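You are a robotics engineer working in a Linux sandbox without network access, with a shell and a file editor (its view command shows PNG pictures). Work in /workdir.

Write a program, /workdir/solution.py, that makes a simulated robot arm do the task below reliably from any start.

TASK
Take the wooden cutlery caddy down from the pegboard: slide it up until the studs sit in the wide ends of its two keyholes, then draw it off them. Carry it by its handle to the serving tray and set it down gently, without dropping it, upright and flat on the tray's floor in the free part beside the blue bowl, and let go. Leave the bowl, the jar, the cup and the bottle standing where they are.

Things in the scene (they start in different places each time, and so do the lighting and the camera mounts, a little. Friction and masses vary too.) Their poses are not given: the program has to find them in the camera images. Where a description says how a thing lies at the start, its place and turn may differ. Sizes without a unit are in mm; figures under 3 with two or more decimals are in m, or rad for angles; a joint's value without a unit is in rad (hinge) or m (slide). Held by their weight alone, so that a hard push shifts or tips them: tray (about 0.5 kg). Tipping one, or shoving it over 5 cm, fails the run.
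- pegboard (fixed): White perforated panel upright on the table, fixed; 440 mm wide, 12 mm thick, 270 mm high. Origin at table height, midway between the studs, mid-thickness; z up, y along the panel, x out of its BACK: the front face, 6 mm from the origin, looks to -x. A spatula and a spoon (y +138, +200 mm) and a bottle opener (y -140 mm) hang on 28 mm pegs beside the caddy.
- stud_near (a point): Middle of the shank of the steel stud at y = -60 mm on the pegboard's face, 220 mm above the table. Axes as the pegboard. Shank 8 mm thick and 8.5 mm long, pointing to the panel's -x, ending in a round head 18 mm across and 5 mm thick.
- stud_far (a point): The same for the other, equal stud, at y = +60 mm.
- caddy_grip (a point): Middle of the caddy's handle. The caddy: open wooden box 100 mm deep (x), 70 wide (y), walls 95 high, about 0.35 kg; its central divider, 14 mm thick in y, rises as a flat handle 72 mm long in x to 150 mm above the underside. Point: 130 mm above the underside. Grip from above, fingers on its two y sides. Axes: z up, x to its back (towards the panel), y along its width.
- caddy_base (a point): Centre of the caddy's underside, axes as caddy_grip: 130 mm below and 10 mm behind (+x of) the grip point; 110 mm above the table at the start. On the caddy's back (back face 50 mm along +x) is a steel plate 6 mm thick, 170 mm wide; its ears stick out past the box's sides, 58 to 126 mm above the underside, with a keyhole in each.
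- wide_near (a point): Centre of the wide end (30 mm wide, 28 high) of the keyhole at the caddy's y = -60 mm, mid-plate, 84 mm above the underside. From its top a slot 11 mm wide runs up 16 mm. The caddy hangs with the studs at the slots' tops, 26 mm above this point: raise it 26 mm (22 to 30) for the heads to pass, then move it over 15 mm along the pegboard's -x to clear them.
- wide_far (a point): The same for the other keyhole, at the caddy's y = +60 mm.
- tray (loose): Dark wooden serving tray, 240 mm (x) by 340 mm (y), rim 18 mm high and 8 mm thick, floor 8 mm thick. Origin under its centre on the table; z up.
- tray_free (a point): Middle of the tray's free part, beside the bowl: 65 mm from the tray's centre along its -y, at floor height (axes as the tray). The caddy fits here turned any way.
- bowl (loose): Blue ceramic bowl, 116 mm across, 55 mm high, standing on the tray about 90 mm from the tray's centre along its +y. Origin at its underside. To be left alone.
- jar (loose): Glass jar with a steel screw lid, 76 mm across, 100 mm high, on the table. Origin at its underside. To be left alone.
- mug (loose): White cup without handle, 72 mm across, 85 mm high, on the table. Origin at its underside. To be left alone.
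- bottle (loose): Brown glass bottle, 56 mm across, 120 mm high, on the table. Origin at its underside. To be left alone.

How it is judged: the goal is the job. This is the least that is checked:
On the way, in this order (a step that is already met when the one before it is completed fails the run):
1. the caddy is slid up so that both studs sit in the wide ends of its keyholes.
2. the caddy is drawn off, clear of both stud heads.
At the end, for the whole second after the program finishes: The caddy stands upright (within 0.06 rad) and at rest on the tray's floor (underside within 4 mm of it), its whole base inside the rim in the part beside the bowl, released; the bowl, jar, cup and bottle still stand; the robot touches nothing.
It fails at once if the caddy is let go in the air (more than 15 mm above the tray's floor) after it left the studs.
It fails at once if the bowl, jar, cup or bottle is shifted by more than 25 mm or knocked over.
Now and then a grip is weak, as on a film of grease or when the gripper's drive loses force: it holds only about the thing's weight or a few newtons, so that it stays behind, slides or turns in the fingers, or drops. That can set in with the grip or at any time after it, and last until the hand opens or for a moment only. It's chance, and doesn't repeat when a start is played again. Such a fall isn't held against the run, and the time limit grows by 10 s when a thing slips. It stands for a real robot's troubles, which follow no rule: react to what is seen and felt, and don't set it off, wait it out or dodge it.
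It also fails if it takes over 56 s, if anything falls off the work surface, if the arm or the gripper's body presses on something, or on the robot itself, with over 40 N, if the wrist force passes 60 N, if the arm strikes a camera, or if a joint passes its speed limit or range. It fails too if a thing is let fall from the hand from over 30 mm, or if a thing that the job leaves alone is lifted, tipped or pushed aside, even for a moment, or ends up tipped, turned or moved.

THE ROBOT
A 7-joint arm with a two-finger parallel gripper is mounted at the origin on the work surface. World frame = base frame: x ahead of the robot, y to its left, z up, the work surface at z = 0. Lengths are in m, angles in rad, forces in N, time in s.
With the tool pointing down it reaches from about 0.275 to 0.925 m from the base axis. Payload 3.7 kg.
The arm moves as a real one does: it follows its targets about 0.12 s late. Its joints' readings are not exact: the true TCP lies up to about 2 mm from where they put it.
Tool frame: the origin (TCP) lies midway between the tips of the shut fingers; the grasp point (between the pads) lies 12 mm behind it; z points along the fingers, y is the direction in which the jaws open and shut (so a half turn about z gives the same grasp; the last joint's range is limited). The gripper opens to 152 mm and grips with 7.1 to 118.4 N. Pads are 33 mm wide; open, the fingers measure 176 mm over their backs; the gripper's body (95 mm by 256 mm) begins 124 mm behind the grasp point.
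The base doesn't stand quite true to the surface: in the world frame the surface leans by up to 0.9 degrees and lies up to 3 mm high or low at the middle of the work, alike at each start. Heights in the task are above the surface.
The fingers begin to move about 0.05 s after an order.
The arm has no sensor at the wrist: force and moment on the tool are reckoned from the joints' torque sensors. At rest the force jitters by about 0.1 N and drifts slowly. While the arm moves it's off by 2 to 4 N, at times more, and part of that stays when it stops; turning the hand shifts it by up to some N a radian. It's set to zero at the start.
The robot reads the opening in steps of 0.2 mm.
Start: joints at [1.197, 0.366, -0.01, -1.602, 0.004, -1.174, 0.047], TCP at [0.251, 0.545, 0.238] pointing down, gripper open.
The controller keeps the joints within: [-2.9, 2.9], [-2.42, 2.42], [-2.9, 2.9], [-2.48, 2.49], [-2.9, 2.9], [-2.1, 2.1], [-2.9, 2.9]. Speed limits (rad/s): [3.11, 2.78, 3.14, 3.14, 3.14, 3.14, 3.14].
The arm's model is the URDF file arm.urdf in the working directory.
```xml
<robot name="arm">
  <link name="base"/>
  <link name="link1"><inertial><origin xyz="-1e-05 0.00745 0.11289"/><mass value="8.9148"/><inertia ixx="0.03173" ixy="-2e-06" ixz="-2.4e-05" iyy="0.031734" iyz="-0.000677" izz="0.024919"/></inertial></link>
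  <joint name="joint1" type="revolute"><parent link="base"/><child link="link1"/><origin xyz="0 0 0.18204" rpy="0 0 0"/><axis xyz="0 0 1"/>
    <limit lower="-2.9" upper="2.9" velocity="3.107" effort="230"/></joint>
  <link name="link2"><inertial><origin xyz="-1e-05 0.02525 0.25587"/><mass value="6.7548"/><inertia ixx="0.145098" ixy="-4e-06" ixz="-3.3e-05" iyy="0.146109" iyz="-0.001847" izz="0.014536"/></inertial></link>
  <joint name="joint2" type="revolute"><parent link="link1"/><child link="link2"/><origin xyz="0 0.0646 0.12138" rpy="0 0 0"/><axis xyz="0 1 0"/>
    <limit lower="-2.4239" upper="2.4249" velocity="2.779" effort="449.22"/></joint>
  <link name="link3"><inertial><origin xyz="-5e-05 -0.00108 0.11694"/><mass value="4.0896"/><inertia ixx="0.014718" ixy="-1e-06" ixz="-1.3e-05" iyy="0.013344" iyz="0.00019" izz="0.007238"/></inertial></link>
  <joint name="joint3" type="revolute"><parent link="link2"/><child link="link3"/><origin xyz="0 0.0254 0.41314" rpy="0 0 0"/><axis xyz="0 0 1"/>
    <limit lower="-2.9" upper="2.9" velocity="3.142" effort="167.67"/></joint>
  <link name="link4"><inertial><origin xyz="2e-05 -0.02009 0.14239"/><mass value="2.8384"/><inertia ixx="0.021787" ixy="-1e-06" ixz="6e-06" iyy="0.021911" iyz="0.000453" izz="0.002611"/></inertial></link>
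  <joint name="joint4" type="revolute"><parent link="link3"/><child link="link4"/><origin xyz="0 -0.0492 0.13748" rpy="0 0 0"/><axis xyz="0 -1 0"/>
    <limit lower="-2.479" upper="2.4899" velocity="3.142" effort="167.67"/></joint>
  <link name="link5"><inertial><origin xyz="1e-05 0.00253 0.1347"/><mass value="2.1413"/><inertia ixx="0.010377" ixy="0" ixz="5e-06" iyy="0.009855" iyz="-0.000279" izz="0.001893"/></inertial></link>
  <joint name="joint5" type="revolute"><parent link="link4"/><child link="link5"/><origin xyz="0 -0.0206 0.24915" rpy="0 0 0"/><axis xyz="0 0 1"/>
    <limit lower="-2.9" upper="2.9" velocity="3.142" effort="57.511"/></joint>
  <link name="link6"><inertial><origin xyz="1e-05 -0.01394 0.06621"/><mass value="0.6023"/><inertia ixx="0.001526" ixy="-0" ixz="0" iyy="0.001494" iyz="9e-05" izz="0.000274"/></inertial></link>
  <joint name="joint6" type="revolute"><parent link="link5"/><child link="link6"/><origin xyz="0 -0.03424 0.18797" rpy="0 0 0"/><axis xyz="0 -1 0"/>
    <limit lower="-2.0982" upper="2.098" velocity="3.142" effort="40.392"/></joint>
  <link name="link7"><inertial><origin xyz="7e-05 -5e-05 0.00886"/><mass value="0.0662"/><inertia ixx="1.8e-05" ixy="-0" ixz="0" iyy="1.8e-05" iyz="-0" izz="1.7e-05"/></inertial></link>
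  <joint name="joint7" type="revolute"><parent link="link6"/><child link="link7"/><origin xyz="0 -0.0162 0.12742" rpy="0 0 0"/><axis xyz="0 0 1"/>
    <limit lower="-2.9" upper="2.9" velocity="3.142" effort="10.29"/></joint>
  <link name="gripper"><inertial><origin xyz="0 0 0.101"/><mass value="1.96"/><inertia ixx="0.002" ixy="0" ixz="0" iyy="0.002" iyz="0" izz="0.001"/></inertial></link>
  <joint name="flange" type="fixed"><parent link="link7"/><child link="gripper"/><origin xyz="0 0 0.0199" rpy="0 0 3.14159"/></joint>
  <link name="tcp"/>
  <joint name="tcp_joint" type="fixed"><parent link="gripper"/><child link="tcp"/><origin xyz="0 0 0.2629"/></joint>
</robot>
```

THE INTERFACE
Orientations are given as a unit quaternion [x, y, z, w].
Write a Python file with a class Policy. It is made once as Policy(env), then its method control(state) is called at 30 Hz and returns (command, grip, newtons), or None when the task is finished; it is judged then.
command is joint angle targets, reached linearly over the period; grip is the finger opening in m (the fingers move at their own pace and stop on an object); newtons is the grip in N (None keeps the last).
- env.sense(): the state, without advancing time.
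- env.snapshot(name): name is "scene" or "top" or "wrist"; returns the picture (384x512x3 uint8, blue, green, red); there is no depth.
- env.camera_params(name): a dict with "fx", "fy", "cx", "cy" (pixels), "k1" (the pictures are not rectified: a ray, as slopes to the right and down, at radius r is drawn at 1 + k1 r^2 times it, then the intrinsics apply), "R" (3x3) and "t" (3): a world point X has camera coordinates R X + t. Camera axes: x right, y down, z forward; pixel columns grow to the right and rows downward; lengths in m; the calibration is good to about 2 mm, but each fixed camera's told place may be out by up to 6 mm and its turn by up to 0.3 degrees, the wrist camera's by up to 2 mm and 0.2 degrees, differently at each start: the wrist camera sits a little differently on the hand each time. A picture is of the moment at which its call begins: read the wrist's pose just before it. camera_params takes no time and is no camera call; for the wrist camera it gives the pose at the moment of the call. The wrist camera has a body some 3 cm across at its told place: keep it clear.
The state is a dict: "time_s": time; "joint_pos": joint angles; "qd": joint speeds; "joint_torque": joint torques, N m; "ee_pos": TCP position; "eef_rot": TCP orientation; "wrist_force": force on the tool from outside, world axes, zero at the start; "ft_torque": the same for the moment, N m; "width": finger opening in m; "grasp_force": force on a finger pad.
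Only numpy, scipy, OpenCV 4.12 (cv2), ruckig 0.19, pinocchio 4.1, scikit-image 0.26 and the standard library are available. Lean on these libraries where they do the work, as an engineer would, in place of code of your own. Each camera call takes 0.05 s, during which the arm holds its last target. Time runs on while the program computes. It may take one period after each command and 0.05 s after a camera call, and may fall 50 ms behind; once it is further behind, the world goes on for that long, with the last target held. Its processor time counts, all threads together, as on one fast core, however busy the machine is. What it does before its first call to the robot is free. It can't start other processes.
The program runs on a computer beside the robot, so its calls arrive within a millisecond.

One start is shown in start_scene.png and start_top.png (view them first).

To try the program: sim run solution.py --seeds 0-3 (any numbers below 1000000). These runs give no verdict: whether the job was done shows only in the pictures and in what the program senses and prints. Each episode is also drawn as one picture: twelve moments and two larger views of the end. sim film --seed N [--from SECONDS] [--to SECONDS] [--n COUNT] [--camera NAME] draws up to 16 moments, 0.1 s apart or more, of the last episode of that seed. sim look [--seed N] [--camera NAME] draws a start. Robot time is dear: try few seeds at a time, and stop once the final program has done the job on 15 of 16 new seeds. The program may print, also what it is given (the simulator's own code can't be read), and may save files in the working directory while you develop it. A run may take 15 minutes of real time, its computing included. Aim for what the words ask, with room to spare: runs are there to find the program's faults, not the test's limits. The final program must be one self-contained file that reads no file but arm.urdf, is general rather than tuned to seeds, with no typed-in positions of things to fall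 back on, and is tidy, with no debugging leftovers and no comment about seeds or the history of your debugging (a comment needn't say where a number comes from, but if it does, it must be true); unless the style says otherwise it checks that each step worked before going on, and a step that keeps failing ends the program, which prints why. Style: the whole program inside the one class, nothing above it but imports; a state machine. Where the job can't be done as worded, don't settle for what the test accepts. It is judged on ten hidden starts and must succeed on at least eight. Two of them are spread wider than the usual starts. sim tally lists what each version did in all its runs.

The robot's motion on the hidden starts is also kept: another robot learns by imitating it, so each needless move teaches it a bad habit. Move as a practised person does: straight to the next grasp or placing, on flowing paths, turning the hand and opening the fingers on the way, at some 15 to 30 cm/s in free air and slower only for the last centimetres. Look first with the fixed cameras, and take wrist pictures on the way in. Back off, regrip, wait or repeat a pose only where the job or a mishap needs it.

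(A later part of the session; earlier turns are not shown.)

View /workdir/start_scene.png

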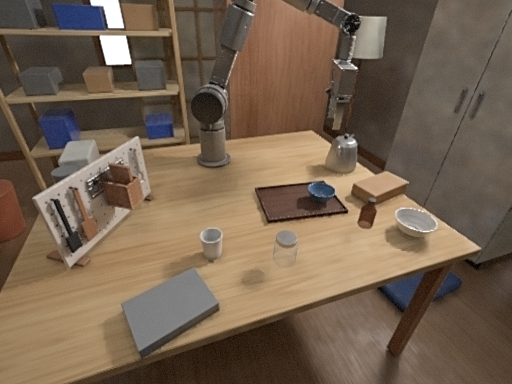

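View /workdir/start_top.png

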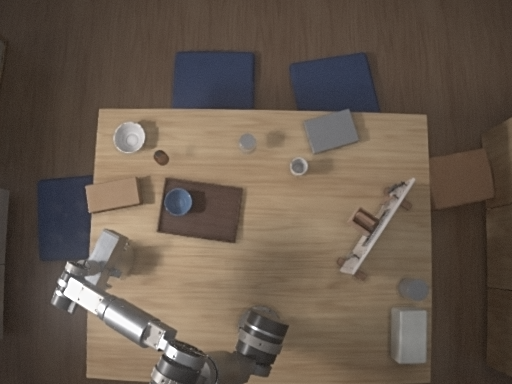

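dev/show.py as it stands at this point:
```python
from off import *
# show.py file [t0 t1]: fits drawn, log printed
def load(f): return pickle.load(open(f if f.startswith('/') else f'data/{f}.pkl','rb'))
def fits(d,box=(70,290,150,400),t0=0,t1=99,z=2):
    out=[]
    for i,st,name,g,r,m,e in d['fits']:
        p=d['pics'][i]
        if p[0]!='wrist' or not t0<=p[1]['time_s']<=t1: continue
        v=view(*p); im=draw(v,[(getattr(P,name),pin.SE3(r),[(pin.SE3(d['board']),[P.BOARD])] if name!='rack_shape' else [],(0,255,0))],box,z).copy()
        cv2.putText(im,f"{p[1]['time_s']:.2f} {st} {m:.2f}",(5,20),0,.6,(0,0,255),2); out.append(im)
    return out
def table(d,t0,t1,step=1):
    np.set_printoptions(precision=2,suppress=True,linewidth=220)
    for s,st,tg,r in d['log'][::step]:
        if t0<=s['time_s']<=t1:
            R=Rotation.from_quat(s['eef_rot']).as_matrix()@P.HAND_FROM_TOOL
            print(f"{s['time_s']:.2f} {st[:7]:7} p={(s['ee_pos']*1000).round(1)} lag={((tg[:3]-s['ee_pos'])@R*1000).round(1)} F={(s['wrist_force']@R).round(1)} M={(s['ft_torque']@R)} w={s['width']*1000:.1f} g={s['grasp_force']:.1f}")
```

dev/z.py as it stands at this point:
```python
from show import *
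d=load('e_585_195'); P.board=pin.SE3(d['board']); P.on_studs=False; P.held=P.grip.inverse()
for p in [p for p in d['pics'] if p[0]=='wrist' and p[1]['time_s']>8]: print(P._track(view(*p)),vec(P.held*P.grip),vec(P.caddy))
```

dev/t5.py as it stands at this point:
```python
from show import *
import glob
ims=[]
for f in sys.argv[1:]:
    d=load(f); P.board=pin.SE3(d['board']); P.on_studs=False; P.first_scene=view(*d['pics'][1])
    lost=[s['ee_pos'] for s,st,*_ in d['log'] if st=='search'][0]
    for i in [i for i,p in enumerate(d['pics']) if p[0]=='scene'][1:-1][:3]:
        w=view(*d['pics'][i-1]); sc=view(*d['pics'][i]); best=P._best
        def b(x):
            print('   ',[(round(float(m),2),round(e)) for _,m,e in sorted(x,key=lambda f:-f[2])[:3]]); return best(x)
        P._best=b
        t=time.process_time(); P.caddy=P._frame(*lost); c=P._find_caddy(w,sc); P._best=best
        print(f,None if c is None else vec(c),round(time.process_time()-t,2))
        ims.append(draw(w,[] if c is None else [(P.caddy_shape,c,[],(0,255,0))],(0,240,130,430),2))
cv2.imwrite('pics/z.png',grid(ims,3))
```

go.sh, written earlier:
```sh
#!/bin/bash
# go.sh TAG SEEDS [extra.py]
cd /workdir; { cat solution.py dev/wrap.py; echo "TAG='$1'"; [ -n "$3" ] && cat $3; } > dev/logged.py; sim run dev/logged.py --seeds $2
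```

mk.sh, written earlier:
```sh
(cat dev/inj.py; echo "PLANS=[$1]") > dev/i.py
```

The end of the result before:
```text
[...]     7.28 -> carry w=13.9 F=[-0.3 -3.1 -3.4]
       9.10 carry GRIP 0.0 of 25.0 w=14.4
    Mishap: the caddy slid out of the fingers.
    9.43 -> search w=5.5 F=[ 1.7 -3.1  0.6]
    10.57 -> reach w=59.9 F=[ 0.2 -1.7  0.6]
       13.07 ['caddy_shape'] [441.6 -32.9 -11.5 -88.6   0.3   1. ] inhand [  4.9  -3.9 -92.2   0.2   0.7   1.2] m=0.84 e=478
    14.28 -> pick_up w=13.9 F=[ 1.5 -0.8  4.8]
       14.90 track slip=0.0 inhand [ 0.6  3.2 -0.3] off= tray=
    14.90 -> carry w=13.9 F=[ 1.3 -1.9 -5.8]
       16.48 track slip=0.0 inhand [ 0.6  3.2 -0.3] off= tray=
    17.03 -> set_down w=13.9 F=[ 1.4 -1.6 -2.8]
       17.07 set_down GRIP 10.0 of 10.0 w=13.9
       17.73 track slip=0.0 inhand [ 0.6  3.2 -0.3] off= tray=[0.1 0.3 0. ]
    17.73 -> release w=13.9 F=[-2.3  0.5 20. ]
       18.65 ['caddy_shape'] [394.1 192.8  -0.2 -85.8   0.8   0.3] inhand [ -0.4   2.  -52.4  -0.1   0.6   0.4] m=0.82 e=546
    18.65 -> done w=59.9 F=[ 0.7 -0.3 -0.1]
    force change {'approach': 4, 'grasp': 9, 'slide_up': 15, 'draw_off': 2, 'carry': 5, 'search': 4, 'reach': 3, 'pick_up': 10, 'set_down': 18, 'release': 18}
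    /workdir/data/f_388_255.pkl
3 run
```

```bash
cd /workdir; cat > dev/z.py <<'E'
from show import *
ims=[]
for f in ('f_513_170','f_536_211'):
    d=load(f); i=[i for i,p in enumerate(d['pics']) if p[0]=='scene'][1]
    ims+=[cv2.resize(d['pics'][i-1][3][20:270,130:430],(600,500)),cv2.resize(d['pics'][i][3][130:255,200:350],(600,500))]
cv2.imwrite('pics/z.png',grid(ims,2))
E
python dev/z.py; OMP_NUM_THREADS=1 cp pics/z.png pics/z2.png;  python dev/t5.py f_513_170 | tail -2; sim film --seed 28 --from 8.5 --to 9.6 --n 12
```

View /workdir/pics/z2.png

```text
    [(0.78, 264), (0.8, 263), (0.79, 262)]
f_513_170 [577.4  76.5  44.8 -97.9  -9.5 -67.5] 10.77
picture: /workdir/pics/part_0_28.png
```

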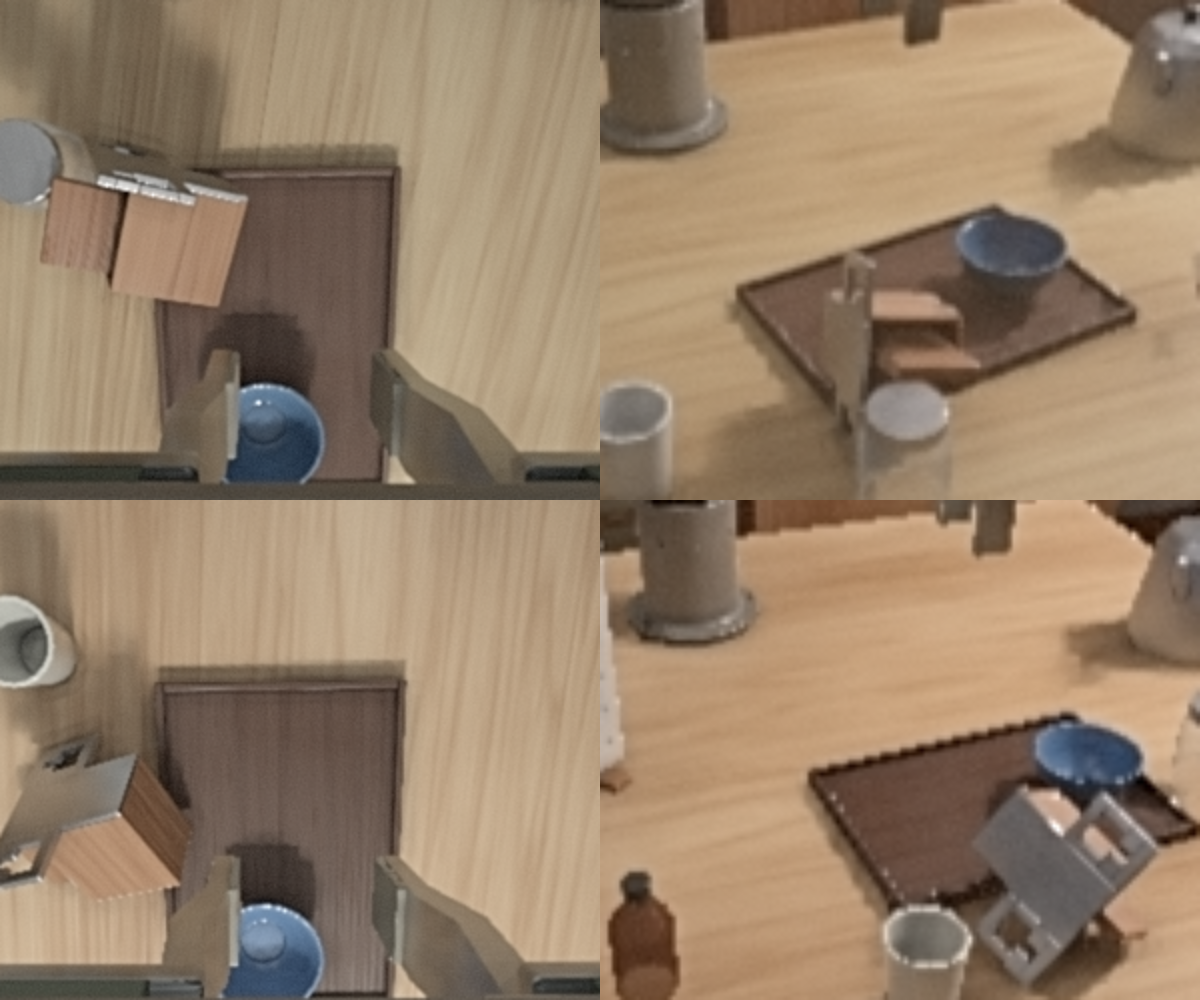

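View /workdir/pics/part_0_28.png

```bash
cd /workdir; sim film --seed 28 --from 8.6 --to 9.7 --n 12 --camera wrist; cat > dev/z.py <<'E'
from show import *
table(load('f_513_170'),8.5,9.5)
E
python dev/z.py; ls pics | grep part
```

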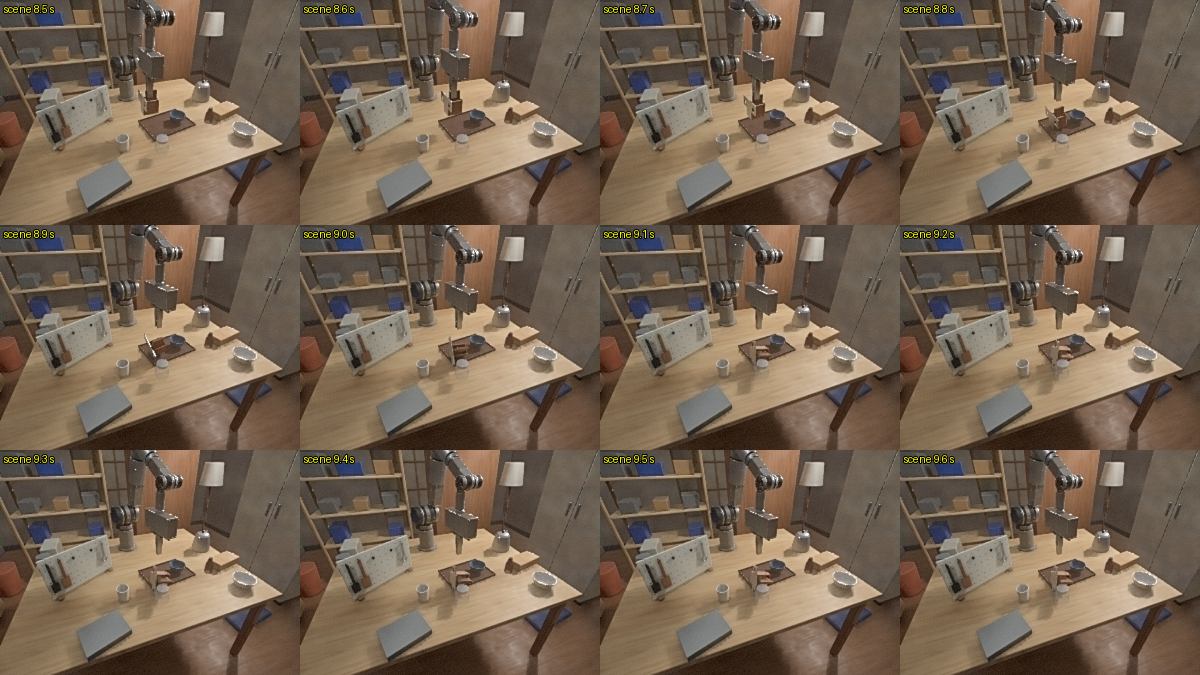

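```text
picture: /workdir/pics/part_1_28.png
8.53 carry   p=[521.1  44.1 244.9] lag=[-34.8  -5.5 -19.1] F=[ 0.5 -1.8 -2. ] M=[ 0.11  0.13 -0.05] w=13.9 g=25.0
8.56 carry   p=[521.3  52.  242.8] lag=[-32.6  -4.9 -21.9] F=[-1.  -0.6 -1.7] M=[-0.    0.01 -0.06] w=13.9 g=25.0
8.59 carry   p=[521.4  59.5 240. ] lag=[-30.2  -4.5 -24.6] F=[-0.3 -1.4 -1.9] M=[ 0.1   0.17 -0.08] w=13.9 g=25.0
8.62 carry   p=[521.5  66.7 236.4] lag=[-27.5  -4.1 -27. ] F=[-0.8 -2.  -2.3] M=[ 0.21  0.2  -0.13] w=13.9 g=25.0
8.66 carry   p=[521.6  73.2 232.4] lag=[-24.8  -3.9 -29.5] F=[-0.9 -2.1  2.6] M=[ 0.02  0.01 -0.14] w=14.4 g=0.0
8.69 carry   p=[521.8  79.2 227.7] lag=[-21.7  -4.  -31. ] F=[-0.3 -1.5  2.7] M=[ 0.01  0.04 -0.06] w=14.9 g=0.0
8.78 carry   p=[521.3  91.1 215.2] lag=[-11.8  -3.9 -23.8] F=[-2.1 -1.9  1.7] M=[ 0.14 -0.06 -0.23] w=15.4 g=0.0
8.81 carry   p=[520.8  94.2 210.5] lag=[-10.   -3.4 -23.4] F=[-1.2 -1.3  2.3] M=[ 0.03 -0.1  -0.13] w=15.4 g=0.0
8.84 carry   p=[520.4  96.7 205.8] lag=[ -8.2  -3.1 -21.9] F=[-1.4 -1.1  3. ] M=[-0.04 -0.27 -0.16] w=15.6 g=0.0
8.88 carry   p=[519.9  98.9 201. ] lag=[ -6.5  -2.8 -19.1] F=[-0.3 -1.1  2.3] M=[ 0.01 -0.09 -0.09] w=15.6 g=0.0
8.91 carry   p=[519.3 100.6 196.2] lag=[ -4.9  -2.4 -15.1] F=[-1.  -1.8  1. ] M=[ 0.14 -0.11 -0.19] w=15.6 g=0.0
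8.94 carry   p=[518.6 101.9 191.8] lag=[ -3.5  -1.8 -10.7] F=[-1.1 -1.2  0.4] M=[ 0.04 -0.12 -0.14] w=15.6 g=0.0
8.97 carry   p=[517.8 102.8 188.1] lag=[-2.5 -1.2 -7.1] F=[-1.  -1.9  0.1] M=[ 0.08 -0.15 -0.2 ] w=14.6 g=0.0
9.01 carry   p=[517.2 103.4 185.3] lag=[-1.8 -0.6 -4.5] F=[-0.9 -1.3 -0.5] M=[ 0.03 -0.12 -0.12] w=10.5 g=0.0
9.04 carry   p=[516.8 103.8 183.4] lag=[-1.4 -0.2 -3. ] F=[-1.1 -1.9  0. ] M=[ 0.08 -0.21 -0.22] w=5.5 g=0.0
9.07 carry   p=[516.7 104.  182.3] lag=[-1.2 -0.  -2.3] F=[-1.4 -1.5  0.8] M=[ 0.   -0.31 -0.2 ] w=2.8 g=0.0
9.11 carry   p=[516.7 104.1 181.7] lag=[-1.1  0.  -2. ] F=[-1.1 -1.6  1.3] M=[ 0.03 -0.3  -0.21] w=1.3 g=0.0
9.14 carry   p=[516.9 104.2 181.4] lag=[-1.  -0.1 -2. ] F=[-1.1 -1.6  1.6] M=[ 0.04 -0.32 -0.22] w=0.6 g=0.0
9.18 carry   p=[517.  104.3 181.1] lag=[-0.9 -0.3 -1.9] F=[-0.6 -1.6  1.8] M=[ 0.07 -0.25 -0.19] w=0.5 g=0.0
9.21 carry   p=[517.2 104.4 180.9] lag=[-0.8 -0.4 -1.7] F=[-0.6 -1.7  1.6] M=[ 0.11 -0.22 -0.22] w=0.5 g=0.0
9.24 carry   p=[517.2 104.5 180.7] lag=[-0.7 -0.5 -1.5] F=[-0.4 -1.9  1.6] M=[ 0.14 -0.2  -0.21] w=0.5 g=0.0
9.38 search  p=[517.1 104.6 180. ] lag=[-0.5 -0.4 -0.7] F=[-0.6 -2.3  1.7] M=[ 0.18 -0.24 -0.25] w=0.5 g=0.0
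9.41 search  p=[517.  104.6 179.9] lag=[-0.4 -0.3 -0.5] F=[-0.3 -2.2  1.6] M=[ 0.17 -0.21 -0.25] w=0.5 g=0.0
9.44 search  p=[516.9 104.8 179.8] lag=[-0.2 -0.2 -0.3] F=[-0.2 -2.3  1.7] M=[ 0.16 -0.23 -0.24] w=0.5 g=0.0
9.47 search  p=[516.8 105.1 179.7] lag=[ 0.2 -0.1 -0.2] F=[-0.2 -2.3  1.6] M=[ 0.21 -0.22 -0.25] w=0.5 g=0.0
part_0_28.png
part_1_28.png
```

```bash
cd /workdir && cat -n solution.py | sed -n 1,420p
```

```bash
cd /workdir && cat -n solution.py | sed -n '421,900p'
```

```bash
cd /workdir && ls; ls dev; cat dev/go.sh dev/mk.sh; cat dev/wrap.py; sim tally
```

```text
     1	import itertools
     2	from collections import Counter
     3	
     4	import cv2
     5	import numpy as np
     6	import pinocchio as pin
     7	import ruckig
     8	from scipy.interpolate import BSpline
     9	from scipy.ndimage import uniform_filter1d
    10	from scipy.spatial.transform import Rotation
    11	
    12	
    13	class Policy:
    14	    """Takes the cutlery caddy off its pegboard studs and stands it on the tray.
    15	
    16	    Each state is a generator that yields once per control period and returns the next state:
    17	
    18	        survey > approach > grasp > slide_up > draw_off > carry > set_down > release > done
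    19	
    20	    Mishaps branch off and join that chain again:
    21	
    22	        slipped or stuck on the studs:  put_back > let_go > reach > grasp > slide_up
    23	        dropped:                        search > reach > grasp > pick_up > carry
    24	
    25	    Frames are pinocchio SE3. A pose is (x, y, z, yaw, pitch, roll) with the yaw unwrapped.
    26	    The hand frame sits at the TCP: x towards the wrist camera, y along the jaws, z up the fingers.
    27	    """
    28	
    29	    PERIOD = 1 / 30
    30	    MOST_VISITS = 5
    31	    HAND_FROM_TOOL = np.diag([1.0, -1.0, -1.0])
    32	    UP = np.array([0, 0, 1.0, 0, 0, 0])
    33	    STICTION = np.array([9, 10, 0, 10, 8.5, 7.5, 3]) / 1000  # how far a joint's target leads before it turns back
    34	
    35	    # Boxes as (low corner, high corner), each in its object's frame.
    36	    BOARD = np.array([[-6, -200, 0], [6, 240, 270]]) / 1000
    37	    BOX = np.array([[-50, -35, 0], [50, 35, 95]]) / 1000
    38	    HANDLE = np.array([[-46, -7, 95], [26, 7, 150]]) / 1000
    39	    PLATE = np.array([[44, -85, 58], [50, 85, 126]]) / 1000
    40	    POCKETS = np.array([[[-44, 7, 95], [44, 29, 95]], [[-44, -29, 95], [44, -7, 95]]]) / 1000
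    41	    TRAY = np.array([[-120, -170, 0], [120, 170, 18]]) / 1000
    42	    TRAY_OPENING = np.array([[-112, -162, 18], [112, 162, 18]]) / 1000
    43	    TRAY_FREE = np.array([0, -0.065, 0.008])
    44	    PLATE_TOP = np.array([0.047, 0, 0.126])
    45	
    46	    LIFT = 0.026
    47	    OFF_STUDS = 0.011     # drawn out this far, the plate no longer rests on the heads
    48	    CARRY_HEIGHT = 0.145  # of the underside: above the bottle, the tallest loose thing
    49	    OVERTRAVEL = 0.01     # how far the way down goes on past the expected floor
    50	    OPEN = 0.06
    51	    NEWTONS = 25.0        # ample for the weight, yet the handle slides before the wrist is overloaded
    52	    LIGHT = 10.0          # for touching down
    53	    SQUEEZE = 110.0       # for a grip that is giving way
    54	
    55	    def __init__(self, env):
    56	        cv2.setNumThreads(1)
    57	        self.env = env
    58	        self.rng = np.random.default_rng(0)
    59	        self.model = pin.buildModelFromUrdf("arm.urdf")
    60	        self.data = self.model.createData()
    61	        self.tcp = self.model.getFrameId("tcp")
    62	
    63	        # The caddy in the board's frame: it leans out a little, its plate against the stud heads.
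    64	        self.hanging = self._frame(-0.0142, 0, 0.219, pitch=-0.022) * self._frame(-0.044, 0, -0.11)
    65	        self.grip = self._grip_frame()
    66	        origin, caddy = self._frame(), [self.BOX, self.HANDLE, self.PLATE]
    67	        self.caddy_solids = caddy
    68	        self.caddy_shape = self._shape([(origin, caddy, self.POCKETS, 0.007)], pivot=(0, 0, 0.12))
    69	        self.held_shape, self.plate_shape = self._held_shapes()
    70	        self.rack_shape = self._shape([(origin, [self.BOARD], [], 0.016), (self.hanging, caddy, self.POCKETS, 0.01)],
    71	                                      pivot=(-0.03, 0, 0.24))
    72	        self.tray_shape = self._shape([(origin, [self.TRAY], [self.TRAY_OPENING], 0.015)], pivot=(0, 0, 0))
    73	
    74	        self.on_studs = True
    75	        self.newtons, self.gripping = self.NEWTONS, False
    76	        self.state, self.steps, self.visits = "survey", None, Counter()
    77	
    78	    def control(self, state):
    79	        self.now = state
    80	        while self.state != "done":
    81	            if self.steps is None:
    82	                self.visits[self.state] += 1
    83	                if self.visits[self.state] > self.MOST_VISITS:
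    84	                    self.state = self._give_up("this step keeps failing")
    85	                    break
    86	                self.steps = getattr(self, "_" + self.state)()
    87	            try:
    88	                next(self.steps)
    89	                if self.gripping and self._grip_weak():
    90	                    self.newtons = self.SQUEEZE
    91	                return self._lead_friction(), self.opening, self.newtons
    92	            except StopIteration as end:
    93	                self.state, self.steps = end.value, None
    94	        return None
    95	
    96	    def _give_up(self, why):
    97	        print(f"Stopped at '{self.state}': {why}.")
    98	        return "done"
    99	
   100	    @staticmethod
   101	    def _mishap(what, next_state):
   102	        print(f"Mishap: {what}.")
   103	        return next_state
   104	
   105	    def _dropped(self):
   106	        self.caddy = self._hand() * self.held
   107	        return self._mishap("the caddy slid out of the fingers", "search")
   108	
   109	    # ------------------------------------------------------------------ the job
   110	
   111	    def _survey(self):
   112	        """Find the pegboard and the tray with the fixed cameras."""
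   113	        self.joints, self.opening = np.array(self.now["joint_pos"]), self.now["width"]
   114	        self.target = self._arm_pose(self._hand())
   115	        self.last_joints, self.friction, self.lead = self.joints, np.zeros(7), np.zeros(7)
   116	        top, self.first_scene = self._look("top"), self._look("scene")
   117	        self.board, self.tray = self._find_board(top, self.first_scene), self._find_tray(top)
   118	        if self.board is None or self.tray is None:
   119	            yield
   120	            return self._mishap("the pegboard or the tray was not found", "survey")
   121	        return "approach"
   122	
   123	    def _approach(self):
   124	        """Swing over to the handle in one arc, refining the aim with wrist pictures on the way in."""
   125	        goal = self._arm_pose(self.board * self.hanging * self.grip)
   126	        swing = self.target + 0.4 * (goal - self.target) + 0.1 * self.UP
   127	        swing[:2] *= np.hypot(*goal[:2]) / np.hypot(*swing[:2])
   128	        self._plan([swing, goal + 0.11 * self.UP + 0.12 * self._outward(), goal + 0.11 * self.UP,
   129	                    goal + 0.05 * self.UP, goal], cruise=0.28)
   130	        self._open()
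   131	        yield from self._follow(0.15)
   132	        doubt = 0.003 if self._refine_board(0.008) else 0.01
   133	        yield from self._follow(0.085)
   134	        for _ in range(10):
   135	            if self._refine_board(doubt):
   136	                break
   137	            self.pace, doubt = 0.6 * self.pace, 0.01
   138	            self._advance()
   139	            yield
   140	        else:
   141	            return self._give_up("the wrist camera does not see the caddy on the pegboard")
   142	        self.pace = 1.0
   143	        yield from self._follow()
   144	        self.caddy = self.board * self.hanging
   145	        self.tray.translation[2] = self.board.translation[2]
   146	        return "grasp"
   147	
   148	    def _grasp(self):
   149	        """Close on the handle, gently at the last, and note how the caddy sits in the hand."""
   150	        thickness = 2 * self.HANDLE[1, 1]
   151	        self.opening = thickness + 0.008
   152	        for _ in range(40):
   153	            before = self.now["width"]
   154	            yield
   155	            if self.now["width"] < thickness + 0.02:
   156	                self.opening = max(0.0, self.opening - 0.004)
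   157	            if self.opening < thickness and before - self.now["width"] < 3e-4:
   158	                break
   159	        self.opening = 0.0
   160	        yield
   161	        view = self._look("wrist")
   162	        if abs(self.now["width"] - thickness) > 0.003 or self._grip_weak():
   163	            return self._mishap("the grip on the handle is not sound", "let_go")
   164	        sigma = [0.0015, 0.0015, 0.002, 0.003, 0.008, 0.003]
   165	        self.caddy, _, _ = self._fit(self.held_shape, self.caddy, sigma, view, self._board_blocker())
   166	        self.held, self.gripping = view["hand"].inverse() * self.caddy, True
   167	        return "slide_up" if self.on_studs else "pick_up"
   168	
   169	    def _slide_up(self):
   170	        """Raise the caddy until the studs sit in the wide ends, and see that it came along."""
   171	        _, side, rise = self._off_rest()
   172	        lift = self.LIFT - (rise if rise > 0.008 else 0) + self.now["ee_pos"][2] - self.target[2]
   173	        start = self.caddy
   174	        self._plan([self.target + self._along_board(-0.0005, -np.clip(side, -0.003, 0.003), lift)], cruise=0.06)
   175	        stuck = yield from self._follow_guarded(self.UP[:3], 35)
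   176	        yield from self._settle(0.0025)
   177	        if self._track(self._look("wrist"), [start]) or stuck or self._grip_weak():
   178	            return self._mishap("the caddy stuck or the grip gave way on the way up", "put_back")
   179	        return "draw_off"
   180	
   181	    def _draw_off(self):
   182	        """Draw the plate over the stud heads; the same path goes on to the tray."""
   183	        start = self.caddy
   184	        self._plan_to_tray([self.target + 0.03 * self._outward(), self.target + 0.08 * self._outward()], (0.05, 0.018))
   185	        force = np.array(self.now["wrist_force"])
   186	        origin = np.array(self.now["ee_pos"])
   187	        out, stuck = 0.0, False
   188	        while not stuck and out < 0.016 and self._advance():
   189	            yield
   190	            out = (self.now["ee_pos"] - origin) @ self._outward()[:3]
   191	            stuck = (force - self.now["wrist_force"]) @ self._outward()[:3] > 14 or (out < 0.002 and self._grip_weak())
   192	        if stuck:
   193	            yield from self._stop()
   194	        slipped = self._track(self._look("wrist"), [start, self.board * self.hanging])
   195	        if not self._holding():
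   196	            return self._dropped()
   197	        if stuck or self._off_rest()[0] < self.OFF_STUDS:
   198	            yield from self._halt()
   199	            return self._mishap("the caddy did not come off the studs", "put_back")
   200	        self.on_studs = False
   201	        if slipped:
   202	            self._aim(self._landing())
   203	        return "carry"
   204	
   205	    def _carry(self):
   206	        """Follow the path to just above the tray's floor, checking the tray and the grip on the way down."""
   207	        checked_newtons, forces = None, []
   208	        while self.remaining > self.OVERTRAVEL + 0.007 and self._advance():
   209	            yield
   210	            forces.append(self.now["wrist_force"][2])
   211	            if not self._holding():
   212	                return self._dropped()
   213	            if self.remaining > 0.105:
   214	                continue
   215	            if forces[-1] - np.median(forces[-8:]) > 8:
   216	                yield from self._stop()
   217	                break
   218	            if self.newtons != checked_newtons:
   219	                if checked_newtons:
   220	                    yield from self._halt()
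   221	                checked_newtons = self.newtons
   222	                view = self._look("wrist")
   223	                if self._track(view) > 0.008:
   224	                    print("Mishap: the caddy moved in the fingers.")
   225	                    yield from self._halt()
   226	                self._refine_tray(view)
   227	                if self.pace > 0:
   228	                    self._aim(self._landing())
   229	                else:
   230	                    self._plan_to_tray([], height=0.03, creep=0.012)
   231	        return "set_down"
   232	
   233	    def _set_down(self):
   234	        """Creep down with a light grip until the floor is felt, and see that the caddy stands on it."""
   235	        forces = []
   236	        while self.pace > 0 and self._advance():
   237	            if self.newtons == self.NEWTONS and self.remaining < self.OVERTRAVEL + 0.007:
   238	                self.newtons = self.LIGHT
   239	            yield
   240	            forces.append(self.now["wrist_force"][2])
   241	            if forces[-1] - np.median(forces[-8:]) > (3 if self.remaining < self.OVERTRAVEL + 0.007 else 8):
   242	                yield from self._stop()
   243	        self._track(self._look("wrist"))
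   244	        if not self._holding():
   245	            return self._dropped()
   246	        if self._in_place(height=0.02, tilt=0.08 * self.visits["set_down"]):
   247	            return "release"
   248	        self.newtons = max(self.newtons, self.NEWTONS)
   249	        self._plan_to_tray([self.target + 0.04 * self.UP], height=0.03, creep=0.012)
   250	        return self._mishap("the caddy is not flat on the tray's floor", "set_down")
   251	
   252	    def _release(self):
   253	        """Open, rise clear of the handle, and see that the caddy stays where it should."""
   254	        self._open()
   255	        yield from self._wait(0.1)
   256	        self._plan([self.target + 0.06 * np.r_[self._hand().rotation[:, 2], 0, 0, 0]], cruise=0.2)
   257	        yield from self._follow()
   258	        yield from self._settle(0.01)
   259	        sigma = [0.006, 0.004, 0.002, 0.01, 0.015, 0.03]
   260	        self.caddy, match, _ = self._fit(self.caddy_shape, self._spots()[self.way_round], sigma, self._look("wrist"))
   261	        if match > 0.5 and self._in_place(height=0.007, tilt=0.06):
   262	            return "done"
   263	        return self._mishap("the caddy is not seen in its place", "search")
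   264	
   265	    # ------------------------------------------------------------------ mishaps
   266	
   267	    def _put_back(self):
   268	        """Bring the caddy back to hang on the studs, so that it can be gripped anew."""
   269	        out, _, rise = self._off_rest()
   270	        for move in (self._along_board(max(out - 0.001, 0), 0, 0), self._along_board(0, 0, -max(rise - 0.002, 0))):
   271	            if np.linalg.norm(move) > 0.002:
   272	                self._plan([self.target + move], cruise=0.03)
   273	                yield from self._follow_guarded(move[:3] / np.linalg.norm(move), 12)
   274	                yield from self._settle(0.002)
   275	        self.caddy = self._hand() * self.held
   276	        return "let_go"
   277	
   278	    def _let_go(self):
   279	        """Open the fingers and see where the caddy rests."""
   280	        self._open()
   281	        yield from self._wait(0.35)
   282	        view = self._look("wrist")
   283	        guesses = [self.caddy] + [self.board * self.hanging] * self.on_studs
   284	        sigma = [0.003, 0.003, 0.004, 0.01, 0.03, 0.01]
   285	        self.caddy, match, _ = self._best([self._fit(self.caddy_shape, guess, sigma, view, self._board_blocker())
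   286	                                           for guess in guesses])
   287	        return "reach" if match > 0.55 else "search"
   288	
   289	    def _search(self):
   290	        """Look down on the place where the caddy was lost and find how it lies."""
   291	        yield from self._halt()
   292	        self._open()
   293	        yaw = self.target[3]
   294	        back = (0.07, 0.03)[self.visits["search"] % 2 == 0]
   295	        lookout = np.r_[self.caddy.translation[:2] - back * np.array([np.cos(yaw), np.sin(yaw)]), 0.32, yaw, 0, 0]
   296	        self._plan([np.r_[self.target[:2], lookout[2], self.target[3:]], lookout], cruise=0.2)
   297	        yield from self._follow()
   298	        yield from self._settle(0.004)
   299	        caddy = self._find_caddy(self._look("wrist"), self._look("scene"))
   300	        if caddy is None:
   301	            return self._mishap("the caddy is not to be seen", "search")
   302	        self.caddy = caddy
   303	        self.on_studs = np.linalg.norm(self._off_rest()) < 0.04
   304	        self.grip = self._grip_frame() if self.on_studs else self._choose_grip()
   305	        if self.grip is None:
   306	            return self._give_up("the caddy lies so that the hand cannot get at its handle")
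   307	        return "reach"
   308	
   309	    def _reach(self):
   310	        """Bring the open fingers round the handle, wherever the caddy rests."""
   311	        hand = self.caddy * self.grip
   312	        goal, back = self._arm_pose(hand), np.r_[hand.rotation[:, 2], 0, 0, 0]
   313	        if np.linalg.norm((goal - self.target)[:3]) < 0.05:
   314	            self._plan([goal], cruise=0.1)
   315	        else:
   316	            above = goal + 0.12 * back
   317	            above[2] = max(above[2], self.target[2] - 0.03)
   318	            self._plan([above, goal + 0.1 * back, goal + 0.05 * back, goal], cruise=0.2, arrive=(0.06, 0.015))
   319	            yield from self._follow(0.07)
   320	            sigma = [0.004, 0.004, 0.004, 0.03, 0.03, 0.02]
   321	            caddy, match, _ = self._fit(self.caddy_shape, self.caddy, sigma, self._look("wrist"), self._board_blocker())
   322	            if match < 0.5:
   323	                return self._mishap("the caddy is not where it seemed to be", "search")
   324	            self.caddy = caddy
   325	            self._aim(self.caddy * self.grip)
   326	        if (yield from self._follow_guarded(-back[:3], 18)):
   327	            return self._mishap("the hand met something on the way to the handle", "search")
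   328	        return "grasp"
   329	
   330	    def _pick_up(self):
   331	        """Lift the caddy from where it fell, away from the pegboard; the same path goes on to the tray."""
   332	        start = self.caddy
   333	        room = -self.board.actInv(self.target[:3])[0]
   334	        away = np.clip(0.14 - room, 0, 0.06) * self._outward()
   335	        high = self.target + away
   336	        high[2] = self.CARRY_HEIGHT + 0.125
   337	        self._plan_to_tray([self.target + 0.03 * self.UP, self.target + 0.07 * self.UP + away, high], (0.06, 0.02))
   338	        while self.now["ee_pos"][2] - (start * self.grip).translation[2] < 0.012 and self._advance():
   339	            yield
   340	        if self._track(self._look("wrist"), [start]) or not self._holding():
   341	            yield from self._stop()
   342	            self._plan([self._arm_pose(start * self.held.inverse())], cruise=0.03)
   343	            yield from self._follow()
   344	            self.caddy = start
   345	            return self._mishap("the grip gave way on lifting", "let_go")
   346	        return "carry"
   347	
   348	    # ------------------------------------------------------------------ grip and place
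   349	
   350	    def _open(self):
   351	        self.opening, self.newtons, self.gripping = self.OPEN, self.NEWTONS, False
   352	
   353	    def _holding(self):
   354	        return self.now["width"] > 0.01
   355	
   356	    def _grip_weak(self):
   357	        return self.now["grasp_force"] < 0.92 * self.newtons
   358	
   359	    def _grip_frame(self, lean=0.0, flip=0.0):
   360	        """The hand in the caddy's frame: over the middle of the box, further forward if leaning over the plate."""
   361	        return self._frame(-0.01 * (lean > 0), 0, 0.125, pitch=lean) * self._frame(z=-0.012, yaw=flip)
   362	
   363	    def _choose_grip(self):
   364	        """The grip, leaning about the jaws' axis if need be, that suits both picking up and setting down."""
   365	        grips = [self._grip_frame(lean, flip) for lean in np.radians([0, 17, -17, 34, -34, 48, -48]) for flip in (0, np.pi)]
   366	        costs = [self._effort(self.caddy * grip) + min(self._effort(spot * grip) for spot in self._spots()) for grip in grips]
   367	        return grips[np.argmin(costs)] if np.isfinite(min(costs)) else None
   368	
   369	    def _effort(self, hand):
   370	        """How awkward a hand frame is to reach from here; infinite if the arm or the hand cannot go there."""
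   371	        goal, joints = self._arm_pose(hand), self.joints
   372	        for pose in np.linspace(self.target, goal, 8):
   373	            joints = self._solve(pose, joints)
   374	            if (np.abs(joints) > self.model.upperPositionLimit - 0.05).any() or abs(joints[5]) < 0.3:
   375	                return np.inf
   376	        body = self._apply(hand, np.array(list(itertools.product((-0.048, 0.048), np.linspace(-0.128, 0.128, 9), (0.136, 0.2)))))
   377	        at_board = self._apply(self.board.inverse(), body)
   378	        low, high = self.BOARD + [[-0.035, -0.01, 0], [0.01, 0.01, 0.01]]
   379	        if ((low < at_board) & (at_board < high)).all(1).any() or body[:, 2].min() < 0.04:
   380	            return np.inf
   381	        return (np.arccos(min(hand.rotation[2, 2], 1)) ** 2 + 0.05 * np.sum((joints - self.joints) ** 2)
   382	                + 10 * max(0.13 - body[:, 2].min(), 0))
   383	
   384	    def _spots(self):
   385	        """The caddy in the tray's free part with its plate across the tray, which keeps the ears from the bowl."""
   386	        return [self.tray * self._frame(*self.TRAY_FREE, yaw=yaw) for yaw in (-np.pi / 2, np.pi / 2)]
   387	
   388	    def _plan_to_tray(self, first_points, leave=None, height=CARRY_HEIGHT + 0.015, creep=0.004):
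   389	        """Plan through some first points to a height above the free part, then down, creeping for the last of it."""
   390	        self.way_round = np.argmin([self._effort(spot * self.held.inverse()) for spot in self._spots()])
   391	        goal = self._arm_pose(self._landing())
   392	        floor = goal + self.OVERTRAVEL * self.UP
   393	        self._plan([*first_points, floor + height * self.UP, floor + 0.4 * height * self.UP, goal],
   394	                   cruise=0.25, leave=leave, arrive=(0.008, self.OVERTRAVEL + creep))
   395	
   396	    def _landing(self):
   397	        """Where the hand's way down ends if the floor is not felt before."""
   398	        return self._spots()[self.way_round] * self._frame(z=-self.OVERTRAVEL) * self.held.inverse()
   399	
   400	    def _in_place(self, height, tilt):
   401	        offset = self.tray.actInv(self.caddy.translation) - self.TRAY_FREE
   402	        return np.hypot(*offset[:2]) < 0.03 and abs(offset[2]) < height and self.caddy.rotation[2, 2] > np.cos(tilt)
   403	
   404	    def _off_rest(self):
   405	        """How far the plate is out from the board, sideways and up, compared with hanging."""
   406	        x, y, z = self.board.actInv(self.caddy.act(self.PLATE_TOP)) - self.hanging.act(self.PLATE_TOP)
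   407	        return -x, y, z
   408	
   409	    def _along_board(self, x, y, z):
   410	        return np.r_[self.board.rotation @ [x, y, z], 0, 0, 0]
   411	
   412	    def _outward(self):
   413	        return self._along_board(-1, 0, 0)
   414	
   415	    # ------------------------------------------------------------------ motion
   416	
   417	    @staticmethod
   418	    def _frame(x=0.0, y=0.0, z=0.0, yaw=0.0, pitch=0.0, roll=0.0):
   419	        return pin.SE3(pin.rpy.rpyToMatrix(roll, pitch, yaw), np.array([x, y, z], float))
   420
```

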